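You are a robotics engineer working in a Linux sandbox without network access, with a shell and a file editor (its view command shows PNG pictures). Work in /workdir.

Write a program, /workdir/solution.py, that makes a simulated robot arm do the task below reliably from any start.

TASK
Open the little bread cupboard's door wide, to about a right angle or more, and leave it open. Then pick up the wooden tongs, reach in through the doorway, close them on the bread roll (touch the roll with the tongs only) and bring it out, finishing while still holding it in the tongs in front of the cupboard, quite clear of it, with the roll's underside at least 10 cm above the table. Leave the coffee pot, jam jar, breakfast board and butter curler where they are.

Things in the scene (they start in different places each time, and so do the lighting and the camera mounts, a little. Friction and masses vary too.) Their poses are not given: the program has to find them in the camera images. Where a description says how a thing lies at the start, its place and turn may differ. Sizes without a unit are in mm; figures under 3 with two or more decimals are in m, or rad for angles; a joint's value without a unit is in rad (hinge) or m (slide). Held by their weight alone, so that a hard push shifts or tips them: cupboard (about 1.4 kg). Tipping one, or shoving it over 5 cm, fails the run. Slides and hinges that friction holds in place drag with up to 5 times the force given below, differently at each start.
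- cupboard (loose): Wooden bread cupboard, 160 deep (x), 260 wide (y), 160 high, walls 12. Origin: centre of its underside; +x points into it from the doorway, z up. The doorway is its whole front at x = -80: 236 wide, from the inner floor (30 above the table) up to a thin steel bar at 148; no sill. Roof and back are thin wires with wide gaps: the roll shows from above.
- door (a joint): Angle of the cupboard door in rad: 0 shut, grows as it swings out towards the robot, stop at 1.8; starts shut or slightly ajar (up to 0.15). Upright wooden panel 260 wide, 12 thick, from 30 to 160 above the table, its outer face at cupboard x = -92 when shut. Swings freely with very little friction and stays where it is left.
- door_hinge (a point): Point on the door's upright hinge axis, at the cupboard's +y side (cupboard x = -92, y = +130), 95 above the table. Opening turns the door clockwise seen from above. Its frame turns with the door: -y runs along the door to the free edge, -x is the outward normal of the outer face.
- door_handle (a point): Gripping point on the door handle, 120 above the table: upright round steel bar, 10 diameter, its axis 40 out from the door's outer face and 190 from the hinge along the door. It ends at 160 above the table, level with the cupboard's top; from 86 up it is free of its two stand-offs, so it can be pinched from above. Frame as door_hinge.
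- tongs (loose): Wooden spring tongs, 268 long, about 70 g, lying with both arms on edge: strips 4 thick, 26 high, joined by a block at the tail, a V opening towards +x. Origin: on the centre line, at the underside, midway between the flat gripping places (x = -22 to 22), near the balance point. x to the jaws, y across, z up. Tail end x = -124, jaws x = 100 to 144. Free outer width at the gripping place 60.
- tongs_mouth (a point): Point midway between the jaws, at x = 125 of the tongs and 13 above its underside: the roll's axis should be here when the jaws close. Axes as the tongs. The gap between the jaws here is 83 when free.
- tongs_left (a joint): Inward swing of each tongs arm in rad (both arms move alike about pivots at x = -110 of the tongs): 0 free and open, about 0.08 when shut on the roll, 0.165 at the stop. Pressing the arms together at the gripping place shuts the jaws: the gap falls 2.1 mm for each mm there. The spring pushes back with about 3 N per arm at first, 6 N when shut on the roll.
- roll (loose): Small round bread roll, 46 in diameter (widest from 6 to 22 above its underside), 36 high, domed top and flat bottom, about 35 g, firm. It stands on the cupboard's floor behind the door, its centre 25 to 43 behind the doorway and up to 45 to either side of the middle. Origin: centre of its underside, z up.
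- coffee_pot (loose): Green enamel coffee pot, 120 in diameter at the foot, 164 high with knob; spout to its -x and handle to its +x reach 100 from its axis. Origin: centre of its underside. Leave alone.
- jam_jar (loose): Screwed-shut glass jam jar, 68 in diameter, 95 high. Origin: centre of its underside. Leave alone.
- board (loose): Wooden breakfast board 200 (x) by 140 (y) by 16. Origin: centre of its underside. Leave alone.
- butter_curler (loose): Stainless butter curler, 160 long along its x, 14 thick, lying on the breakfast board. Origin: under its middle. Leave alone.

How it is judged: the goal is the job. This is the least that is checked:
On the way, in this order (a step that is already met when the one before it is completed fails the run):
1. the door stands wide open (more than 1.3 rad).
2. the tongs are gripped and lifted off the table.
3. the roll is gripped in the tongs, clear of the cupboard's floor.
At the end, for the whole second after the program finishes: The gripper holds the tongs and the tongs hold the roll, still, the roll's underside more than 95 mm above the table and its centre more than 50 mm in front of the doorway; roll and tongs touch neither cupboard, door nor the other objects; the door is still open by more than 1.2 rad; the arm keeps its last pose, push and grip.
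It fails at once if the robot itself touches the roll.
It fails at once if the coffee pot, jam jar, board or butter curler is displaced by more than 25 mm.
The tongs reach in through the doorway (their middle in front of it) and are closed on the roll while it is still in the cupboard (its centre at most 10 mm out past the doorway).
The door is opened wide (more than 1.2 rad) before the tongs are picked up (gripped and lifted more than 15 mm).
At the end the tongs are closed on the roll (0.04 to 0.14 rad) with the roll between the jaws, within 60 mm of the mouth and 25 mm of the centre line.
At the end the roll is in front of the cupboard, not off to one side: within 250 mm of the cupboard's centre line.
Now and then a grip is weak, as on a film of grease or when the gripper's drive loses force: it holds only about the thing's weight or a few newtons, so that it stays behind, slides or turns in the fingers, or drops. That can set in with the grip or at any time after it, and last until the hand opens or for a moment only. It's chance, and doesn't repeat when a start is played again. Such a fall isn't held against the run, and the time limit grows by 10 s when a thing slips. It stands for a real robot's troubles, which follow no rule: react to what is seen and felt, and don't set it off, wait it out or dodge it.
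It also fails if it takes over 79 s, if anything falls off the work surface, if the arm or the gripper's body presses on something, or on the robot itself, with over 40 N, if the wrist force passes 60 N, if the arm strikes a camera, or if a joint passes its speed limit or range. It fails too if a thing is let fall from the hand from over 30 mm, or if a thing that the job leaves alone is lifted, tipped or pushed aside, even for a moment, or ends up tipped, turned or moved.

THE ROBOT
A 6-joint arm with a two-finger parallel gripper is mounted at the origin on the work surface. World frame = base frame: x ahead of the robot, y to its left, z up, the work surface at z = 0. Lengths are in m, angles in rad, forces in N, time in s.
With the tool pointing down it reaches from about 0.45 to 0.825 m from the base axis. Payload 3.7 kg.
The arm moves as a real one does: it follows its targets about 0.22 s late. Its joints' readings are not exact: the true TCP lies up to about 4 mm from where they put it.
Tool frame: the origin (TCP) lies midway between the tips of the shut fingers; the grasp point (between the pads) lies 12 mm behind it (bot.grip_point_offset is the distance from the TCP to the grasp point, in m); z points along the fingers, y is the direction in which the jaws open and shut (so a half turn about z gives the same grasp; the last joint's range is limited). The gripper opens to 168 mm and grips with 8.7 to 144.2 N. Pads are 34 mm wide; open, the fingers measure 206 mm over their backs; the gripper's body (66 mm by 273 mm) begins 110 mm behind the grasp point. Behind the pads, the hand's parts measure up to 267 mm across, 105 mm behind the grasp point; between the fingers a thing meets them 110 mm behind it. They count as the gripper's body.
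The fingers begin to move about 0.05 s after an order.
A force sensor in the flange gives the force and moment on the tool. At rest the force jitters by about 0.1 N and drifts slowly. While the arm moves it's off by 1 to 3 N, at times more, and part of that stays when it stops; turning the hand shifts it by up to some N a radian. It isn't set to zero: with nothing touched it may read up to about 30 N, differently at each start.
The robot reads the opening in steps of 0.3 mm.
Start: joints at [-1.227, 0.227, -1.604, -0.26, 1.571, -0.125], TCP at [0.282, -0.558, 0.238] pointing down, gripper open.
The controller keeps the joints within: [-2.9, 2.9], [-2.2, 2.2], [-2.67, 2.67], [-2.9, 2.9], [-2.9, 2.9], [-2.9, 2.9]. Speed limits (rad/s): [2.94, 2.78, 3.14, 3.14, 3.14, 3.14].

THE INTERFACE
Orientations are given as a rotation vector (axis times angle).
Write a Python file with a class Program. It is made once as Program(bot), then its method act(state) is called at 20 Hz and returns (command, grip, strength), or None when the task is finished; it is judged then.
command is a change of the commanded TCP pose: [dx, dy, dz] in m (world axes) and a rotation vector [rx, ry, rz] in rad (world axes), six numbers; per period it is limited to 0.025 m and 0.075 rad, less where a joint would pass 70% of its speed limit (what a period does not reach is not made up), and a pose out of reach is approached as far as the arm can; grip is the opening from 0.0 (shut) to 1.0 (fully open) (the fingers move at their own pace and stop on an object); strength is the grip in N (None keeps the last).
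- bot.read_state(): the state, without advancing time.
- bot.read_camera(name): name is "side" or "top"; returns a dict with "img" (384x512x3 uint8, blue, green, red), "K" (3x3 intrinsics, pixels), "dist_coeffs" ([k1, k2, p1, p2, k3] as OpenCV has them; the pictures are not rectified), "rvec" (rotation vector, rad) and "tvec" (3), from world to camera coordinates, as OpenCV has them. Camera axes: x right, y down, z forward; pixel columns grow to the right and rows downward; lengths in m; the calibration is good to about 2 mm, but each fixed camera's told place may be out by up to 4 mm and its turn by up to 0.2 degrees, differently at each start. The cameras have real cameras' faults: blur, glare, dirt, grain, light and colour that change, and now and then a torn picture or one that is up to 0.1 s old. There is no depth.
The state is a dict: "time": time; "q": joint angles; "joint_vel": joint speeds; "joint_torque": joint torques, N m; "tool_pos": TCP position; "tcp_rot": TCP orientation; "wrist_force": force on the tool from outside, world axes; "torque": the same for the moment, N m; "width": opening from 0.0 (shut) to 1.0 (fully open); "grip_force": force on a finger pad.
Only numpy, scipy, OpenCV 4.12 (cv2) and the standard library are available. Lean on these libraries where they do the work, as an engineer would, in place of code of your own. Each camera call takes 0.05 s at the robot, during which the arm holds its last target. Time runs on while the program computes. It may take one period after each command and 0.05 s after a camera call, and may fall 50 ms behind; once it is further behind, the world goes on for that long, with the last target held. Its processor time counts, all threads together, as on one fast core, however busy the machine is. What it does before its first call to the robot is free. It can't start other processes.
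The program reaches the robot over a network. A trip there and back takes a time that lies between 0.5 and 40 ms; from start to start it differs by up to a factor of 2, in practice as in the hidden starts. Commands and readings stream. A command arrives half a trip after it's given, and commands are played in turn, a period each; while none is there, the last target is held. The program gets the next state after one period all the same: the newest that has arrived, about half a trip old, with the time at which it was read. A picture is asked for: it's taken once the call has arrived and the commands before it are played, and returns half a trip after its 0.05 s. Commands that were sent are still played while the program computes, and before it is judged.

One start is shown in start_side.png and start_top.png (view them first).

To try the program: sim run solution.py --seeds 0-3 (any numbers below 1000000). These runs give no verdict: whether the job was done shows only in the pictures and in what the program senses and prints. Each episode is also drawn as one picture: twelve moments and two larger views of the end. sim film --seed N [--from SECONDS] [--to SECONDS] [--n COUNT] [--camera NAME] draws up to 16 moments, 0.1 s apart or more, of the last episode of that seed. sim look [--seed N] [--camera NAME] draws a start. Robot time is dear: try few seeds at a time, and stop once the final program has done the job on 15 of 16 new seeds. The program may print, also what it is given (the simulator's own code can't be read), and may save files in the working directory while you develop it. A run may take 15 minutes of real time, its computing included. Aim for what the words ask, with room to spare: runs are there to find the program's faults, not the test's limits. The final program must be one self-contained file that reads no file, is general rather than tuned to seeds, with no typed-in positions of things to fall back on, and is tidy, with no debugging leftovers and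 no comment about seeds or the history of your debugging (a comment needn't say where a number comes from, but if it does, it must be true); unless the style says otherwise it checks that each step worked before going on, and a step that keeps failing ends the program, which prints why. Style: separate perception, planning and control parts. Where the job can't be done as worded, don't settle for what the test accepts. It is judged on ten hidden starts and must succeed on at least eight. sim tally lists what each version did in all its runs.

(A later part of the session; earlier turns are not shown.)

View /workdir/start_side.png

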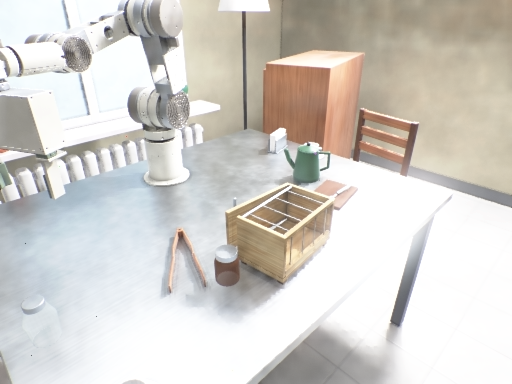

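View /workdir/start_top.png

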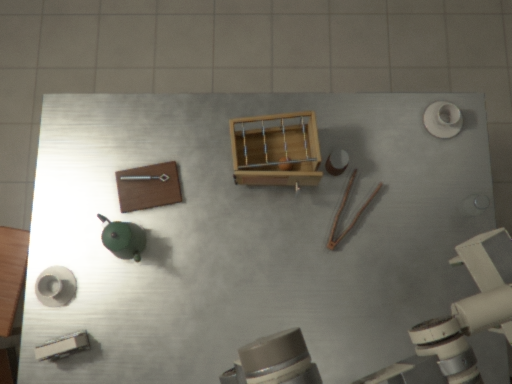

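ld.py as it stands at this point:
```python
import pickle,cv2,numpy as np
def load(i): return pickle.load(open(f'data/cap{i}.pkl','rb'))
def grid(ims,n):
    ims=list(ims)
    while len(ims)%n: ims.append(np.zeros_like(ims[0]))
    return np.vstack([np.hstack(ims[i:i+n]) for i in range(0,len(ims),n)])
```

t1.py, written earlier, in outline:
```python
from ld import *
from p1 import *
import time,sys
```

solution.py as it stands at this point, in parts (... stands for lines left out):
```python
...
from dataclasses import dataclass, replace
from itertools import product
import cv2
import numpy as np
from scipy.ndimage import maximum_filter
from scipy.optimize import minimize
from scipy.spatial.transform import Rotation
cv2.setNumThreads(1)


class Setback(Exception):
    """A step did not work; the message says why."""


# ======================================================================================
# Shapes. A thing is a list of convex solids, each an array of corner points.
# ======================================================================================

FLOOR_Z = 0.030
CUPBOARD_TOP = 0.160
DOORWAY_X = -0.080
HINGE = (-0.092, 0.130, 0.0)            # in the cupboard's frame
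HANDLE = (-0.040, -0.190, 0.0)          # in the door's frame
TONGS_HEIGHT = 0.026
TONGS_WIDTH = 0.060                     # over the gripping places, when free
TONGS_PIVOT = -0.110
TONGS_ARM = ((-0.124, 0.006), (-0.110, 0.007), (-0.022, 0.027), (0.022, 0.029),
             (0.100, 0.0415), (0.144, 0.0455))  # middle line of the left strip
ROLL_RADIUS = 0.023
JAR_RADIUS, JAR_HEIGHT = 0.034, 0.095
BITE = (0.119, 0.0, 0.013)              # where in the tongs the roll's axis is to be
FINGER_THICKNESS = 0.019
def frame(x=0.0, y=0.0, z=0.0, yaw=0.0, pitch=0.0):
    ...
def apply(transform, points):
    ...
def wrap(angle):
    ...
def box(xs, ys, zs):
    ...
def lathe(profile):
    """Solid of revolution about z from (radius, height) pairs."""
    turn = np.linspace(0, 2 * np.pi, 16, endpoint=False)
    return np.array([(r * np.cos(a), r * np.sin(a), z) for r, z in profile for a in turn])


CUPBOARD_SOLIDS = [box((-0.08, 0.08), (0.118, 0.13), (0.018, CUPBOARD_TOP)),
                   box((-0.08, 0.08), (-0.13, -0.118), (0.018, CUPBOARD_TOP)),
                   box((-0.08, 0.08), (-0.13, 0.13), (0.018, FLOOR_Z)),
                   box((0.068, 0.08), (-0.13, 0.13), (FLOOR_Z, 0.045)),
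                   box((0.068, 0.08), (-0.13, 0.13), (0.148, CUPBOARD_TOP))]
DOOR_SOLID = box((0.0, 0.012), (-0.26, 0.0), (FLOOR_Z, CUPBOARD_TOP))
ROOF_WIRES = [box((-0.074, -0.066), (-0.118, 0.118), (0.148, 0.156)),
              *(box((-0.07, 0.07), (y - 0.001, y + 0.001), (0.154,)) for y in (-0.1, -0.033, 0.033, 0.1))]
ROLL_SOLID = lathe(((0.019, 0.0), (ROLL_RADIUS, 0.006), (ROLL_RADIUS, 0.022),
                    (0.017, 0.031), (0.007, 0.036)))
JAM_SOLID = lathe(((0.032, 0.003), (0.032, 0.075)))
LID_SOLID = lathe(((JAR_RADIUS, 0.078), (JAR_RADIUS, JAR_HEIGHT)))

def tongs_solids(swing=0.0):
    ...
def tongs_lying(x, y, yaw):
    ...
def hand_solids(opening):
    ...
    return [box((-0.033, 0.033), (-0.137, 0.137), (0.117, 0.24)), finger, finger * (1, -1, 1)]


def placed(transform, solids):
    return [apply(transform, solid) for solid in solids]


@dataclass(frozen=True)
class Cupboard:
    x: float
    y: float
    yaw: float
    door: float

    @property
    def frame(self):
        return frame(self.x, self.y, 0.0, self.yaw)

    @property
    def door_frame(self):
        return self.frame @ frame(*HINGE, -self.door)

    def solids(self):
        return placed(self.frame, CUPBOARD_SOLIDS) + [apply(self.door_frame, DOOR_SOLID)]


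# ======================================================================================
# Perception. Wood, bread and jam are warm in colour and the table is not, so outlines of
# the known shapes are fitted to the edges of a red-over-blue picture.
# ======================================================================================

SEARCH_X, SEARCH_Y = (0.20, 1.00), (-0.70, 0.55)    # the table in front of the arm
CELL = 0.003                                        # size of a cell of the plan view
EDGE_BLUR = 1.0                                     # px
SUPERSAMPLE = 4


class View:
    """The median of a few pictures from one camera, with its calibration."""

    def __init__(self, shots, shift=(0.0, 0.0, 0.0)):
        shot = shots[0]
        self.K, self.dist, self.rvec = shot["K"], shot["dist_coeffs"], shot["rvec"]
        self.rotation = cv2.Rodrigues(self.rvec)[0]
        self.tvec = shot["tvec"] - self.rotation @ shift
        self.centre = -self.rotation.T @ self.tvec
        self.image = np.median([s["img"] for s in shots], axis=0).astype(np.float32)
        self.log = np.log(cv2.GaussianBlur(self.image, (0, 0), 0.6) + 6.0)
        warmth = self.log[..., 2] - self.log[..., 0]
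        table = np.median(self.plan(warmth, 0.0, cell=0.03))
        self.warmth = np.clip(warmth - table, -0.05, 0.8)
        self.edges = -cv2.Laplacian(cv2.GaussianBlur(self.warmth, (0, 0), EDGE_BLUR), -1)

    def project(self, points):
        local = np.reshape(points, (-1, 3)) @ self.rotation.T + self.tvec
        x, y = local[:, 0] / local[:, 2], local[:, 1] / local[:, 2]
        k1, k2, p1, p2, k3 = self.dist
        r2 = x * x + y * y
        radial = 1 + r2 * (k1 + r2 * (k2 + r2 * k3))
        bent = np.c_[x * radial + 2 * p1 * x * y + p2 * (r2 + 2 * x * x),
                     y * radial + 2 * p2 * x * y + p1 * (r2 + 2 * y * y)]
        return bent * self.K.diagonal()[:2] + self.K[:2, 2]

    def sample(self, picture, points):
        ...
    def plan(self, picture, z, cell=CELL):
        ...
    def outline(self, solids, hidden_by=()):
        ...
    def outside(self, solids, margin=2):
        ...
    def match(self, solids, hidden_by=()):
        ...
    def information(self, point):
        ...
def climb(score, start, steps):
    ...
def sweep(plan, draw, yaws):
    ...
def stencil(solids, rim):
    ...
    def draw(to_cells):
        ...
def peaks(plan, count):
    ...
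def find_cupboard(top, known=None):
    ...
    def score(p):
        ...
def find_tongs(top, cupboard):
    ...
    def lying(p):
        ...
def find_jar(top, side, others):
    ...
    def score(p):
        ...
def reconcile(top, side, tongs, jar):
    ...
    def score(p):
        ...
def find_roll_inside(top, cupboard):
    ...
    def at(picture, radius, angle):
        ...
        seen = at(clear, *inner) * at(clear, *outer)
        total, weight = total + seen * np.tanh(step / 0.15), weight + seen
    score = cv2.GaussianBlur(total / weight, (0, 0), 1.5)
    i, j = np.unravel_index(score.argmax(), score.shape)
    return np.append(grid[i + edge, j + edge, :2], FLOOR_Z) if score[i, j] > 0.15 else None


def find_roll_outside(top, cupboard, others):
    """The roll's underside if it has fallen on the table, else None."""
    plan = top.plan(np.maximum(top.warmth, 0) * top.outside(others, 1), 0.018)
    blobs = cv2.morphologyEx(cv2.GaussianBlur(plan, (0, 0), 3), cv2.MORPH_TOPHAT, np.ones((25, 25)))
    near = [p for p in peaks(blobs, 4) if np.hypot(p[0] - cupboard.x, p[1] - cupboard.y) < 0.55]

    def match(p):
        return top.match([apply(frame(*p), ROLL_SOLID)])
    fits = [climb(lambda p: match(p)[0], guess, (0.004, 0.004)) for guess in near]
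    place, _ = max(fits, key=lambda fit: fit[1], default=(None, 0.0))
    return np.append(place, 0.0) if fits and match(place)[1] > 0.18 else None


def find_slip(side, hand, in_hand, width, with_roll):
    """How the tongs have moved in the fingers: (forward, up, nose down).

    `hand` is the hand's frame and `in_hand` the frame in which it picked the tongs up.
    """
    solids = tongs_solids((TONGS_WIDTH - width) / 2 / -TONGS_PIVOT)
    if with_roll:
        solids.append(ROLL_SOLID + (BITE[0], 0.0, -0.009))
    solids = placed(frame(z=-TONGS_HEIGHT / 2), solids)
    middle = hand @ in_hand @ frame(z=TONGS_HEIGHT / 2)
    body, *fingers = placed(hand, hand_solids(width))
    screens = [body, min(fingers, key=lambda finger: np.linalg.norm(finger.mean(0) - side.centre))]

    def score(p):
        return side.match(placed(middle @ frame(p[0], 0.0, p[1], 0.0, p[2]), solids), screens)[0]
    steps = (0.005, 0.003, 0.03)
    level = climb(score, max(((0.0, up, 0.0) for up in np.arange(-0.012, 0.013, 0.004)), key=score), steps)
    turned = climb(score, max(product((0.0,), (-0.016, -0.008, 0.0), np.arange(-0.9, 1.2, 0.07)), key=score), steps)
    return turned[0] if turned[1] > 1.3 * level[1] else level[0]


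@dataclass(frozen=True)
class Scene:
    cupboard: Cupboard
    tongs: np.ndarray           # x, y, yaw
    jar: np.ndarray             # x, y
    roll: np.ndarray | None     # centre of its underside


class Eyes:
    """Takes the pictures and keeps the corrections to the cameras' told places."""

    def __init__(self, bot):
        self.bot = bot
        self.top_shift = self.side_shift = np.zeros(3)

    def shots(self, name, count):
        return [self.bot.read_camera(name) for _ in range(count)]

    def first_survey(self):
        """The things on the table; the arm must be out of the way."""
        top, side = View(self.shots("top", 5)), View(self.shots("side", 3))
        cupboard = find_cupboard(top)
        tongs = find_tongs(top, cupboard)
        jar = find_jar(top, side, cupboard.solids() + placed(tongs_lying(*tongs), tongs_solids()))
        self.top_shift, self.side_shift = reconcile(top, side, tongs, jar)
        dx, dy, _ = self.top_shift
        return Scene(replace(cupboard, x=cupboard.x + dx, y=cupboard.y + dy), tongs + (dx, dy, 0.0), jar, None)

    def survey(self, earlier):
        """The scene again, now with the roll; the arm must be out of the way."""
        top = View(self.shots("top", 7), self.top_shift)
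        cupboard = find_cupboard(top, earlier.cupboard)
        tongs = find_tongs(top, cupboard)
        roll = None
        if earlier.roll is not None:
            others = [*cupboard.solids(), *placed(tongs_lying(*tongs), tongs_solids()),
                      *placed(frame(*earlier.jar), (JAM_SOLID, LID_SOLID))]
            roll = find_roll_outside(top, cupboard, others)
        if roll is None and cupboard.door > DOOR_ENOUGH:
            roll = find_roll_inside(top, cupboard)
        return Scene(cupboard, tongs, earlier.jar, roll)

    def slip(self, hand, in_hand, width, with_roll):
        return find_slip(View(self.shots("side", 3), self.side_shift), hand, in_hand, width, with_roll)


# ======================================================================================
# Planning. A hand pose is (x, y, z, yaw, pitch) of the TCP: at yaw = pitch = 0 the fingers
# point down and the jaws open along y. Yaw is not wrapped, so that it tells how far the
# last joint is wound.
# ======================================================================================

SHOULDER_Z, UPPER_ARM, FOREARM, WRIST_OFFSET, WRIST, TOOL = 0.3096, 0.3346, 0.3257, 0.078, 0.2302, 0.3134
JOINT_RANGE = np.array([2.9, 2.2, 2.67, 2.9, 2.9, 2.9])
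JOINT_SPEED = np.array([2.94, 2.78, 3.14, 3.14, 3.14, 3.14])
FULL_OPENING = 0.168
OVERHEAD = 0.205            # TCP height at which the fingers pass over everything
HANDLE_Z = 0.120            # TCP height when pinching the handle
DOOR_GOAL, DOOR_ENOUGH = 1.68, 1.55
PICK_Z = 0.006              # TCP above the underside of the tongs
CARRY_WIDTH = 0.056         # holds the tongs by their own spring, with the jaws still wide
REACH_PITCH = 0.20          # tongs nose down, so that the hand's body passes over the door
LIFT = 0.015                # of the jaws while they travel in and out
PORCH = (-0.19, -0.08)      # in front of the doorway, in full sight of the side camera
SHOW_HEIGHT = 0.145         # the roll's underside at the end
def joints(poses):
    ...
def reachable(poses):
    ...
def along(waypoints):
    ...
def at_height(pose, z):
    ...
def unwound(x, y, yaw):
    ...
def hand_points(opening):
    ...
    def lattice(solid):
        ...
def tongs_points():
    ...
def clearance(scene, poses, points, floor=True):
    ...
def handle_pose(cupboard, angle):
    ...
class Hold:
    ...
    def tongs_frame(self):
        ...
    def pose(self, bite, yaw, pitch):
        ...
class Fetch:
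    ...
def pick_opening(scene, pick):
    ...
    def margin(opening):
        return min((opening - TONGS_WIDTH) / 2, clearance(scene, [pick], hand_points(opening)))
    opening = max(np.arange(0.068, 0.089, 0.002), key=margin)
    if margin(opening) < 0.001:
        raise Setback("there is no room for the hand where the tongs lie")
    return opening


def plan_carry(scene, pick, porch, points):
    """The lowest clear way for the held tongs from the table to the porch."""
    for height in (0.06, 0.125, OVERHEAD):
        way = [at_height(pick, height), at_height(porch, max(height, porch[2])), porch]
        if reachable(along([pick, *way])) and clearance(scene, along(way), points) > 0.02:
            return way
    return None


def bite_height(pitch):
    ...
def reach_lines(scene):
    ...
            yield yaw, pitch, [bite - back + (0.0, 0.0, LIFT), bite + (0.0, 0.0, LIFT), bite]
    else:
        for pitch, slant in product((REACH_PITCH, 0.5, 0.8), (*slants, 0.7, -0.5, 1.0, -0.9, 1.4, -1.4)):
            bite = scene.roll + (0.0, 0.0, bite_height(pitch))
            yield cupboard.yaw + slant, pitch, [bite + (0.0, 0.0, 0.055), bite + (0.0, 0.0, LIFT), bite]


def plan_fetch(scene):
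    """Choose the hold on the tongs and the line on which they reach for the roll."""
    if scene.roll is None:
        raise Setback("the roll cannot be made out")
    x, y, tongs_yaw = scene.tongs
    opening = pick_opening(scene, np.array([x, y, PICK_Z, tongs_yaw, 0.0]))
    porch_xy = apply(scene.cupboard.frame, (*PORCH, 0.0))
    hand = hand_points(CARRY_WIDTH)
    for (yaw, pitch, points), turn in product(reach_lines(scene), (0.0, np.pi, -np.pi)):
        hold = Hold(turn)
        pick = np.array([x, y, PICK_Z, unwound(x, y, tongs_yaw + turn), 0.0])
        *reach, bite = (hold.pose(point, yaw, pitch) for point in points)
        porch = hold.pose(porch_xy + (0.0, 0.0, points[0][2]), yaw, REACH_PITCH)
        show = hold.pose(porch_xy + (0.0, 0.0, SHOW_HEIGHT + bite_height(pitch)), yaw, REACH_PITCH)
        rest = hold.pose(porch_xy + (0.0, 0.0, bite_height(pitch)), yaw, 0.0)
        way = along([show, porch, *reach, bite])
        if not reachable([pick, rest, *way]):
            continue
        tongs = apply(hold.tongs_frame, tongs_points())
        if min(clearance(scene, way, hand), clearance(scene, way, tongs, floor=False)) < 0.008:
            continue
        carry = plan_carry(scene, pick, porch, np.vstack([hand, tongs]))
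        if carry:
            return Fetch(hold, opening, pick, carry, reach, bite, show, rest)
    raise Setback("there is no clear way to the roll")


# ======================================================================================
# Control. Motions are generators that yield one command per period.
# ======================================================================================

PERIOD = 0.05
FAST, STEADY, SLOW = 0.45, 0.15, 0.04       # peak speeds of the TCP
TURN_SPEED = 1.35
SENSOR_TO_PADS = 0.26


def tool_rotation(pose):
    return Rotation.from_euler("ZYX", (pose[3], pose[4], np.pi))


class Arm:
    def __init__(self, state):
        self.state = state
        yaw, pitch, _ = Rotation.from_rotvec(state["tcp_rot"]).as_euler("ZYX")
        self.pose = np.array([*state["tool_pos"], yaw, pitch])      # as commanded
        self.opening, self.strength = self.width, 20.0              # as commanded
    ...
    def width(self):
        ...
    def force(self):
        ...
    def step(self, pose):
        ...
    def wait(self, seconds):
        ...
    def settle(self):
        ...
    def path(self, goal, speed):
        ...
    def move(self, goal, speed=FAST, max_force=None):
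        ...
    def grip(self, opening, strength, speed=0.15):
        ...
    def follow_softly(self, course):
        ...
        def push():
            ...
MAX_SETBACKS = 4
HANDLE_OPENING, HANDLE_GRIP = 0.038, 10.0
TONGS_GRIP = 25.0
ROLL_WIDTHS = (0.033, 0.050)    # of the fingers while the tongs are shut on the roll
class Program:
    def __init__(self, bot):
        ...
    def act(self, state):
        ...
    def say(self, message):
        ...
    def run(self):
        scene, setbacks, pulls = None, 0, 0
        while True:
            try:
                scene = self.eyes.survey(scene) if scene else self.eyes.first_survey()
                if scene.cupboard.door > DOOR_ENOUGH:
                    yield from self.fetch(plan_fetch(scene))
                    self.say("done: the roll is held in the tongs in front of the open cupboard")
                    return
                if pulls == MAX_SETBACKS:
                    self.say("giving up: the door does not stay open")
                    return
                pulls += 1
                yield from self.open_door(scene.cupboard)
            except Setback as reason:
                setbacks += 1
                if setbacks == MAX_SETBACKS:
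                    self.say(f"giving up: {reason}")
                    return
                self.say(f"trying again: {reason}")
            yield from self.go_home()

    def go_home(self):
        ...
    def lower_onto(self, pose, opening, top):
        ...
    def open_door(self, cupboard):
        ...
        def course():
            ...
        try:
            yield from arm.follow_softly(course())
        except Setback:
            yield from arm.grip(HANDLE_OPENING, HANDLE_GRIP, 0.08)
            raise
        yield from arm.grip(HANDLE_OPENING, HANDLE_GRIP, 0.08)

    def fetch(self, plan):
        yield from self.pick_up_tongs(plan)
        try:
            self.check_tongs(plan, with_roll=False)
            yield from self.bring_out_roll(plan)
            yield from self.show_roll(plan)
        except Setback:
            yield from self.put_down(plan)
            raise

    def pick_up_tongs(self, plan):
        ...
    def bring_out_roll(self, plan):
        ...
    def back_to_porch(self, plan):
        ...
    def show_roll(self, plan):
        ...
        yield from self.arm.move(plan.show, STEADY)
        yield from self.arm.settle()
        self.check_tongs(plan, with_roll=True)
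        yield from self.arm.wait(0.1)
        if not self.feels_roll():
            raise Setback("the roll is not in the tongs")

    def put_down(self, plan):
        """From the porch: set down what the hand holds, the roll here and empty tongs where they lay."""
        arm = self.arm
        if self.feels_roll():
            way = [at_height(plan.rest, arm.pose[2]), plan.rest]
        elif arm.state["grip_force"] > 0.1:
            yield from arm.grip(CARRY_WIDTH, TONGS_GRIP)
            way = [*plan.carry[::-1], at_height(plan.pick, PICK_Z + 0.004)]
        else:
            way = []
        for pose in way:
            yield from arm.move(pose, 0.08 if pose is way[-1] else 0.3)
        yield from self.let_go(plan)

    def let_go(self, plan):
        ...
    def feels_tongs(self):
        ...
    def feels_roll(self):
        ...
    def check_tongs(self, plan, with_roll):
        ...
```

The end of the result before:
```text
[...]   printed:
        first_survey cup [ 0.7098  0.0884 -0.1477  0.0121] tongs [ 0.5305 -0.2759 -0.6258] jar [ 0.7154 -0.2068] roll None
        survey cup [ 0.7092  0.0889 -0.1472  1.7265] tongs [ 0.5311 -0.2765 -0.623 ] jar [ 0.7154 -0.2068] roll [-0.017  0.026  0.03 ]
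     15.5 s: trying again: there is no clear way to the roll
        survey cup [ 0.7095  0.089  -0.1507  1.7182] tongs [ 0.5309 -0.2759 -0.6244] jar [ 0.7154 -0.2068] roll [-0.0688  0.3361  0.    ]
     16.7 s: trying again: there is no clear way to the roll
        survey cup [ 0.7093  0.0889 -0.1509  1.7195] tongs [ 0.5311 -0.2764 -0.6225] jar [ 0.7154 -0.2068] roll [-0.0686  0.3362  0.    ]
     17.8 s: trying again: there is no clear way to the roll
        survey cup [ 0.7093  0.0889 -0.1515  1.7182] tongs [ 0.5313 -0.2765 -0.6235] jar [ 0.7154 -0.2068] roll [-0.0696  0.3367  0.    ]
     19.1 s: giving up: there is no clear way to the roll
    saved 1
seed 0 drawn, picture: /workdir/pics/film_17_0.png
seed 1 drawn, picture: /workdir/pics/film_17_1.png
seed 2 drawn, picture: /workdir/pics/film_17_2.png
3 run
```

```bash
cd /workdir; cat > off.py <<'E'
from ld import *
from solution import *
from t1 import draw
np.set_printoptions(precision=4,suppress=True,legacy='1.25',linewidth=200)
def groups(k):
    log,pics=pickle.load(open(f'data/run{k}.pkl','rb'))
    G=[]
    for n,t,r in pics:
        if G and G[-1][0]==n and t-G[-1][1]<.2: G[-1][2].append(r);G[-1][1]=t
        else: G.append([n,t,[r]])
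    return log,G
E
python3 - <<'E'
from off import *
sc=Scene(Cupboard(0.7087,-0.055,-0.1794,1.6828),np.array([0.4522,-0.3294,-0.4488]),np.array([0.6494,-0.282]),None)
sc=replace(sc,roll=apply(sc.cupboard.frame,[-.029,-.029,.03]))
h=Hold(0.)
for yaw,pitch,pts in reach_lines(sc):
    way=[h.pose(p,yaw,pitch) for p in pts]
    print(yaw,pitch,way[-1],reachable(along(way)),[clearance(sc,[w],hand_points(.056)) for w in way],clearance(sc,along(way),apply(h.tongs_frame,tongs_points()),False))
out=[]
for k in range(4):
    log,G=groups(k); v=View([g for g in G if g[0]=='top'][1][2]); c=find_cupboard(v); r=find_roll_inside(v,c)
    x,y=v.project([c.x,c.y,.08])[0].astype(int); w=np.s_[y-40:y+45,x-55:x+55]
    out+=[draw(v,[],w,4),draw(v,[apply(frame(*r),ROLL_SOLID)]+placed(c.frame,ROOF_WIRES)+c.solids()[2:3],w,4)]
log,G=groups(3)
for g in G[-3:]: out.append(draw(View(g[2]),[],np.s_[140:225,160:270],4))
cv2.imwrite('m.png',grid(out,4))
E
```

View /workdir/m.png

```text
-0.1794 0.2 [ 0.5589 -0.0573  0.0685 -0.1794  0.2   ] True [0.03160048479272451, 0.03098721650285359, 0.016600484792724496] 0.04349999999999997
-0.0794 0.2 [ 0.5573 -0.069   0.0685 -0.0794  0.2   ] True [0.040582823061126136, 0.02588545133748983, 0.016600484792724496] 0.03528008021898274
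-0.2794 0.2 [ 0.5615 -0.0458  0.0685 -0.2794  0.2   ] True [0.03160048479272451, 0.02588545133748972, 0.016600484792724496] 0.0410233857096777
0.020600000000000007 0.2 [ 0.557  -0.0808  0.0685  0.0206  0.2   ] True [0.05963012439956507, 0.020015472157312877, 0.016600484792724496] 0.027274332684181113
0.12059999999999998 0.2 [ 0.5578 -0.0926  0.0685  0.1206  0.2   ] True [0.0737433476398979, 0.015667895817541272, 0.013435929853934117] 0.020613845300027037
-0.3794 0.2 [ 0.5654 -0.0347  0.0685 -0.3794  0.2   ] True [0.03160048479272451, 0.020015472157312766, 0.016600484792724496] 0.03902613789038413
0.22060000000000002 0.2 [ 0.5598 -0.1042  0.0685  0.2206  0.2   ] True [0.07161939143566509, 0.00978080317949133, 0.0062125650391414294] 0.01282279239805495
-0.1794 0.3 [ 0.5611 -0.0577  0.0823 -0.1794  0.3   ] True [0.03930913110185821, 0.02540839287049032, 0.019699743187960486] 0.040218644689060404
-0.0794 0.3 [ 0.5596 -0.0692  0.0823 -0.0794  0.3   ] True [0.03930913110185821, 0.02038822318646767, 0.014654368373706553] 0.0350926615877626
-0.2794 0.3 [ 0.5637 -0.0464  0.0823 -0.2794  0.3   ] True [0.03930913110185821, 0.020388223186467783, 0.014654368373706664] 0.040218644689060404
0.020600000000000007 0.3 [ 0.5593 -0.0807  0.0823  0.0206  0.3   ] True [0.057018151142753146, 0.014600771626808798, 0.010408392870490335] 0.026901368046751653
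0.12059999999999998 0.3 [ 0.5601 -0.0923  0.0823  0.1206  0.3   ] True [0.06262563188822297, 0.008157858841786839, 0.008157858841786839] 0.020935896706689883
-0.3794 0.3 [ 0.5675 -0.0355  0.0823 -0.3794  0.3   ] True [0.03930913110185821, 0.014600771626808798, 0.010408392870490335] 0.0388988287617366
0.22060000000000002 0.3 [ 0.562  -0.1037  0.0823  0.2206  0.3   ] True [0.059848865618058744, 0.00643160692446694, 0.0011238602862061048] 0.01307233524213805
```

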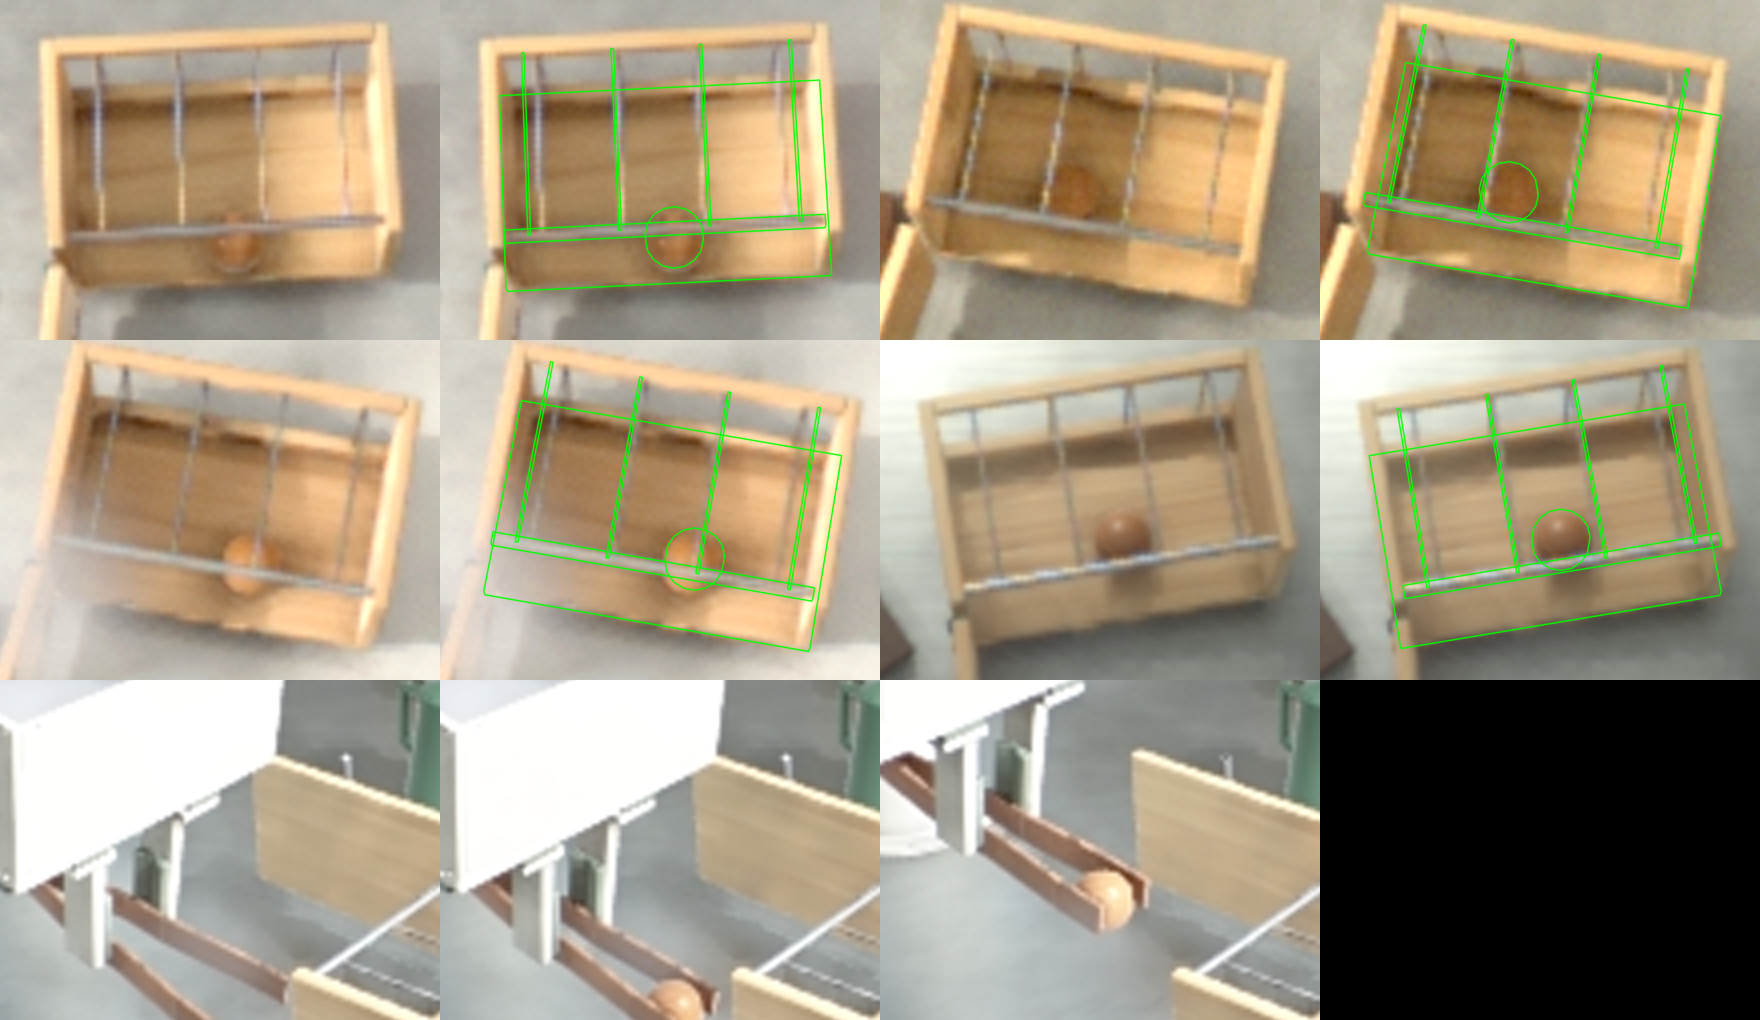

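```bash
cd /workdir; cat > ed.py <<'E'
s=open('solution.py').read()
def cut(a,b,new):
    global s
    i=s.index(a); j=s.index(b,i) if b else len(s)
    s=s[:i]+new+s[j:]
def rep(a,b):
    global s
    assert s.count(a)==1,(a,s.count(a)); s=s.replace(a,b)
def save():
    open('solution.py','w').write(s); open('dev.py','w').write(s+open('devtail.py').read())
E
python3 - <<'E'
from ed import *
rep('(-0.1, -0.033, 0.033, 0.1)','(-0.09, -0.03, 0.03, 0.09)')
cut('def find_roll_outside','def find_slip','''def find_roll_outside(top, cupboard, others):
    """The roll's underside if it has fallen on the table, else None: a warm disc on its own."""
    loose = np.maximum(top.warmth, 0) * top.outside(others, 1)
    blobs = cv2.morphologyEx(cv2.GaussianBlur(top.plan(loose, 0.018), (0, 0), 3), cv2.MORPH_TOPHAT, np.ones((25, 25)))
    for guess in peaks(blobs, 8):
        place, _ = climb(lambda p: top.match([apply(frame(*p), ROLL_SOLID)])[0], guess, (0.004, 0.004))
        rings = np.array([lathe([(radius, 0.018)]) for radius in (0.004, 0.011, 0.036, 0.045)])
        values = top.sample(loose, apply(frame(*place), rings))
        inner, outer = np.percentile(values[:2], 25), np.percentile(values[2:], 90)
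        if inner > 0.2 and outer < 0.45 * inner and np.hypot(*(place - (cupboard.x, cupboard.y))) < 0.6:
            return np.append(place, 0.0)
    return None


''')
cut('@dataclass(frozen=True)\nclass Hold','def plan_carry','''@dataclass(frozen=True)
class Hold:
    """A way to hold the tongs: the hand turned by `turn` (0 or +-pi) and leaning to their jaws."""
    turn: float
    lean: float

    @property
    def tcp(self):
        """The TCP in the tongs' frame."""
        return np.array([0.0, 0.0, PICK_Z + 0.017 * abs(np.sin(self.lean))])

    @property
    def tongs_frame(self):
        """The tongs in the hand's frame."""
        return np.linalg.inv(frame(*self.tcp, self.turn, self.lean * np.cos(self.turn)))

    def pose(self, bite, yaw, pitch):
        """Hand pose that puts the tongs' bite at a point, with the tongs at this yaw and pitch."""
        tcp = bite + apply(frame(yaw=yaw, pitch=pitch), self.tcp - BITE)
        return np.array([*tcp, yaw + self.turn, (pitch + self.lean) * np.cos(self.turn)])

    def pick(self, x, y, yaw):
        """Hand pose for tongs that lie on the table."""
        return np.array([x, y, self.tcp[2], unwound(x, y, yaw + self.turn), self.lean * np.cos(self.turn)])

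    def points(self):
        """Points on the hand and on the held tongs, in the hand's frame."""
        return hand_points(CARRY_WIDTH), apply(self.tongs_frame, tongs_points())


@dataclass(frozen=True)
class Fetch:
    """The hand's way from picking up the tongs to showing the roll."""
    hold: Hold
    opening: float
    pick: np.ndarray
    carry: list         # from above the pick to the porch
    reach: list         # from the porch to just above the roll's level
    bite: np.ndarray    # jaws astride the roll
    show: np.ndarray


def pick_opening(scene, pick):
    """The opening that shares the room for the fingers between the tongs and their neighbours."""
    def margin(opening):
        return min((opening - TONGS_WIDTH) / 2, clearance(scene, [pick], hand_points(opening)))
    opening = max(np.arange(0.068, 0.089, 0.002), key=margin)
    return opening if margin(opening) > 0.001 else None


''')
cut('def plan_fetch','# ======================================================================================\n# Control','''def plan_fetch(scene):
    """Choose the hold on the tongs and the line on which they reach for the roll."""
    if scene.roll is None:
        raise Setback("the roll cannot be made out")
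    porch_xy = apply(scene.cupboard.frame, (*PORCH, 0.0))
    holds = [Hold(turn, lean) for lean in (0.0, 0.15, -0.15) for turn in (0.0, np.pi, -np.pi)]
    picks = [(hold, hold.pick(*scene.tongs)) for hold in holds]
    picks = [(hold, pick, pick_opening(scene, pick)) for hold, pick in picks if reachable(pick)]
    picks = [(hold, pick, opening) for hold, pick, opening in picks if opening]
    if not picks:
        raise Setback("the hand cannot get at the tongs where they lie")
    for (hold, pick, opening), (yaw, pitch, points) in product(picks, reach_lines(scene)):
        *reach, bite = (hold.pose(point, yaw, pitch) for point in points)
        porch = hold.pose(porch_xy + (0.0, 0.0, points[0][2]), yaw, REACH_PITCH)
        show = hold.pose(porch_xy + (0.0, 0.0, SHOW_HEIGHT + bite_height(pitch)), yaw, REACH_PITCH)
        way = along([show, porch, *reach, bite])
        if not reachable(way):
            continue
        hand, tongs = hold.points()
        if any(clearance(scene, poses, hand) < 0.008 or clearance(scene, poses, tongs, floor=False) < 0.008
               for poses in ([bite], way)):
            continue
        carry = plan_carry(scene, pick, porch, np.vstack([hand, tongs]))
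        if carry:
            return Fetch(hold, opening, pick, carry, reach, bite, show)
    raise Setback("there is no clear way to the roll")


def plan_set_down(scene, plan, start):
    """A way from `start` to the nearest free place where tongs and roll can be picked up again."""
    points = np.vstack(plan.hold.points())
    shifts = sorted(product(np.arange(-0.06, 0.1, 0.03), np.arange(-0.3, 0.01, 0.03)), key=lambda d: np.hypot(*d))
    for dx, dy in shifts:
        place = np.array([start[0] + dx, start[1] + dy, plan.pick[2] + 0.009, start[3], plan.pick[4]])
        way = [at_height(place, start[2]), place]
        if np.hypot(*place[:2]) > 0.44 and reachable(along([start, *way])) \\
                and clearance(scene, along([start, *way]), points) > 0.035:
            return way
    return [*plan.carry[::-1], at_height(plan.pick, plan.pick[2] + 0.009)]


''')
rep('self.fetch(plan_fetch(scene))','self.fetch(scene)')
rep('''    def fetch(self, plan):
''','''    def fetch(self, scene):
        plan = plan_fetch(scene)
''')
rep('self.put_down(plan)','self.put_down(scene, plan)')
rep('def put_down(self, plan)','def put_down(self, scene, plan)')
rep('way = [at_height(plan.rest, arm.pose[2]), plan.rest]','way = plan_set_down(scene, plan, arm.pose)')
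rep('at_height(plan.pick, PICK_Z + 0.004)','at_height(plan.pick, plan.pick[2] + 0.004)')
rep('the roll here and empty tongs where they lay','the roll nearby and empty tongs where they lay')
save()
E
python3 - <<'E'
from off import *
import time
for i in range(12):
    d=load(i);top,side=View(d['top']),View(d['side']);c=find_cupboard(top);t=find_tongs(top,c);ts=placed(tongs_lying(*t),tongs_solids());j=find_jar(top,side,c.solids()+ts)
    o=find_roll_outside(top,c,c.solids()+ts+placed(frame(*j),(JAM_SOLID,LID_SOLID)))
    c=replace(c,door=1.6);res=[];t0=time.time()
    for rx,ry,dy in product((-.06,-.005),(-.06,.06),(0,None)):
        tt=t.copy()
        if dy is None: tt[2]=np.arctan2(t[1],t[0])-.13+np.pi
        sc=Scene(c,tt,j,apply(c.frame,[rx,ry,.03]))
        try: p=plan_fetch(sc); res.append((round(p.hold.turn),p.hold.lean,round(wrap(p.bite[3]-p.hold.turn-c.yaw),1),round(p.bite[4],2),p.carry[0][2],round(p.opening*1e3),len(plan_set_down(sc,p,p.carry[-1]))))
        except Setback as e: res.append(str(e)[:14])
    print(i,o,round(time.time()-t0,1),*res)
E
```

```text
0 None 0.5 (0, 0.0, 0.0, 0.2, 0.06, 88, 2) there is no cl (0, 0.0, 0.0, 0.2, 0.06, 88, 2) there is no cl (0, -0.15, 0.0, 0.05, 0.06, 88, 2) there is no cl (0, -0.15, 0.0, 0.05, 0.06, 88, 2) there is no cl
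1 None 0.5 (0, 0.0, 0.0, 0.2, 0.06, 88, 2) (-3, 0.0, 0.0, -0.2, 0.06, 88, 2) (0, 0.0, 0.0, 0.2, 0.06, 88, 2) (-3, 0.0, 0.1, -0.2, 0.06, 88, 2) (0, -0.15, 0.0, 0.05, 0.06, 88, 2) (-3, -0.15, 0.0, -0.05, 0.06, 88, 2) (0, -0.15, 0.0, 0.05, 0.06, 88, 2) (-3, -0.15, 0.1, -0.05, 0.06, 88, 2)
2 None 0.4 (0, 0.0, 0.0, 0.2, 0.06, 88, 2) (3, -0.15, -0.2, -0.05, 0.06, 88, 4) (0, 0.0, 0.0, 0.2, 0.06, 88, 2) there is no cl (0, -0.15, 0.0, 0.05, 0.06, 88, 2) (3, -0.15, -0.2, -0.05, 0.06, 88, 4) (0, -0.15, 0.0, 0.05, 0.06, 88, 2) there is no cl
3 None 0.5 (0, 0.0, 0.0, 0.2, 0.06, 88, 2) (-3, -0.15, 0.1, -0.05, 0.06, 88, 2) (0, 0.0, 0.0, 0.2, 0.06, 88, 2) there is no cl (0, -0.15, 0.0, 0.05, 0.06, 88, 2) there is no cl (0, -0.15, 0.0, 0.05, 0.06, 88, 2) there is no cl
4 None 1.5 there is no cl there is no cl there is no cl there is no cl there is no cl there is no cl there is no cl there is no cl
5 None 0.5 (0, 0.0, 0.0, 0.2, 0.06, 88, 2) there is no cl (0, 0.0, 0.0, 0.2, 0.06, 88, 2) there is no cl (0, -0.15, 0.0, 0.05, 0.06, 88, 2) there is no cl (0, -0.15, 0.0, 0.05, 0.06, 88, 2) there is no cl
6 None 0.5 (0, 0.0, 0.0, 0.2, 0.06, 88, 2) there is no cl (0, 0.0, 0.0, 0.2, 0.06, 88, 2) there is no cl (0, -0.15, 0.0, 0.05, 0.06, 88, 2) there is no cl (0, -0.15, 0.0, 0.05, 0.06, 88, 2) there is no cl
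7 None 0.6 (0, 0.0, 0.0, 0.2, 0.205, 88, 2) there is no cl (0, 0.0, 0.0, 0.2, 0.205, 88, 2) there is no cl (0, -0.15, 0.0, 0.05, 0.205, 88, 2) there is no cl (0, -0.15, 0.0, 0.05, 0.205, 88, 2) there is no cl
8 None 0.4 (0, 0.0, 0.0, 0.2, 0.06, 88, 2) (-3, 0.0, 0.0, -0.2, 0.06, 88, 2) (0, 0.0, 0.0, 0.2, 0.06, 88, 2) (-3, 0.0, 0.2, -0.2, 0.06, 88, 2) (0, -0.15, 0.0, 0.05, 0.06, 88, 2) (-3, -0.15, 0.0, -0.05, 0.06, 88, 2) (0, -0.15, 0.0, 0.05, 0.06, 88, 2) (-3, -0.15, 0.2, -0.05, 0.06, 88, 2)
9 None 0.4 (0, 0.0, 0.0, 0.2, 0.06, 88, 2) (-3, 0.0, 0.0, -0.2, 0.06, 88, 2) (0, 0.0, 0.0, 0.2, 0.06, 88, 2) (-3, 0.0, 0.0, -0.2, 0.06, 88, 2) (0, -0.15, 0.0, 0.05, 0.06, 88, 2) (-3, -0.15, 0.0, -0.05, 0.06, 88, 2) (0, -0.15, 0.0, 0.05, 0.06, 88, 2) (-3, -0.15, 0.0, -0.05, 0.06, 88, 2)
10 None 0.4 (0, 0.0, 0.0, 0.2, 0.06, 88, 2) there is no cl (0, 0.0, 0.0, 0.2, 0.06, 88, 2) there is no cl (0, -0.15, 0.0, 0.05, 0.06, 88, 2) there is no cl (0, -0.15, 0.0, 0.05, 0.06, 88, 2) there is no cl
11 None 0.5 (0, 0.0, 0.0, 0.2, 0.06, 88, 2) (-3, 0.0, 0.1, -0.2, 0.06, 88, 2) (0, 0.0, 0.0, 0.2, 0.06, 88, 2) there is no cl (0, -0.15, 0.0, 0.05, 0.06, 88, 2) there is no cl (0, -0.15, 0.0, 0.05, 0.06, 88, 2) there is no cl
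```

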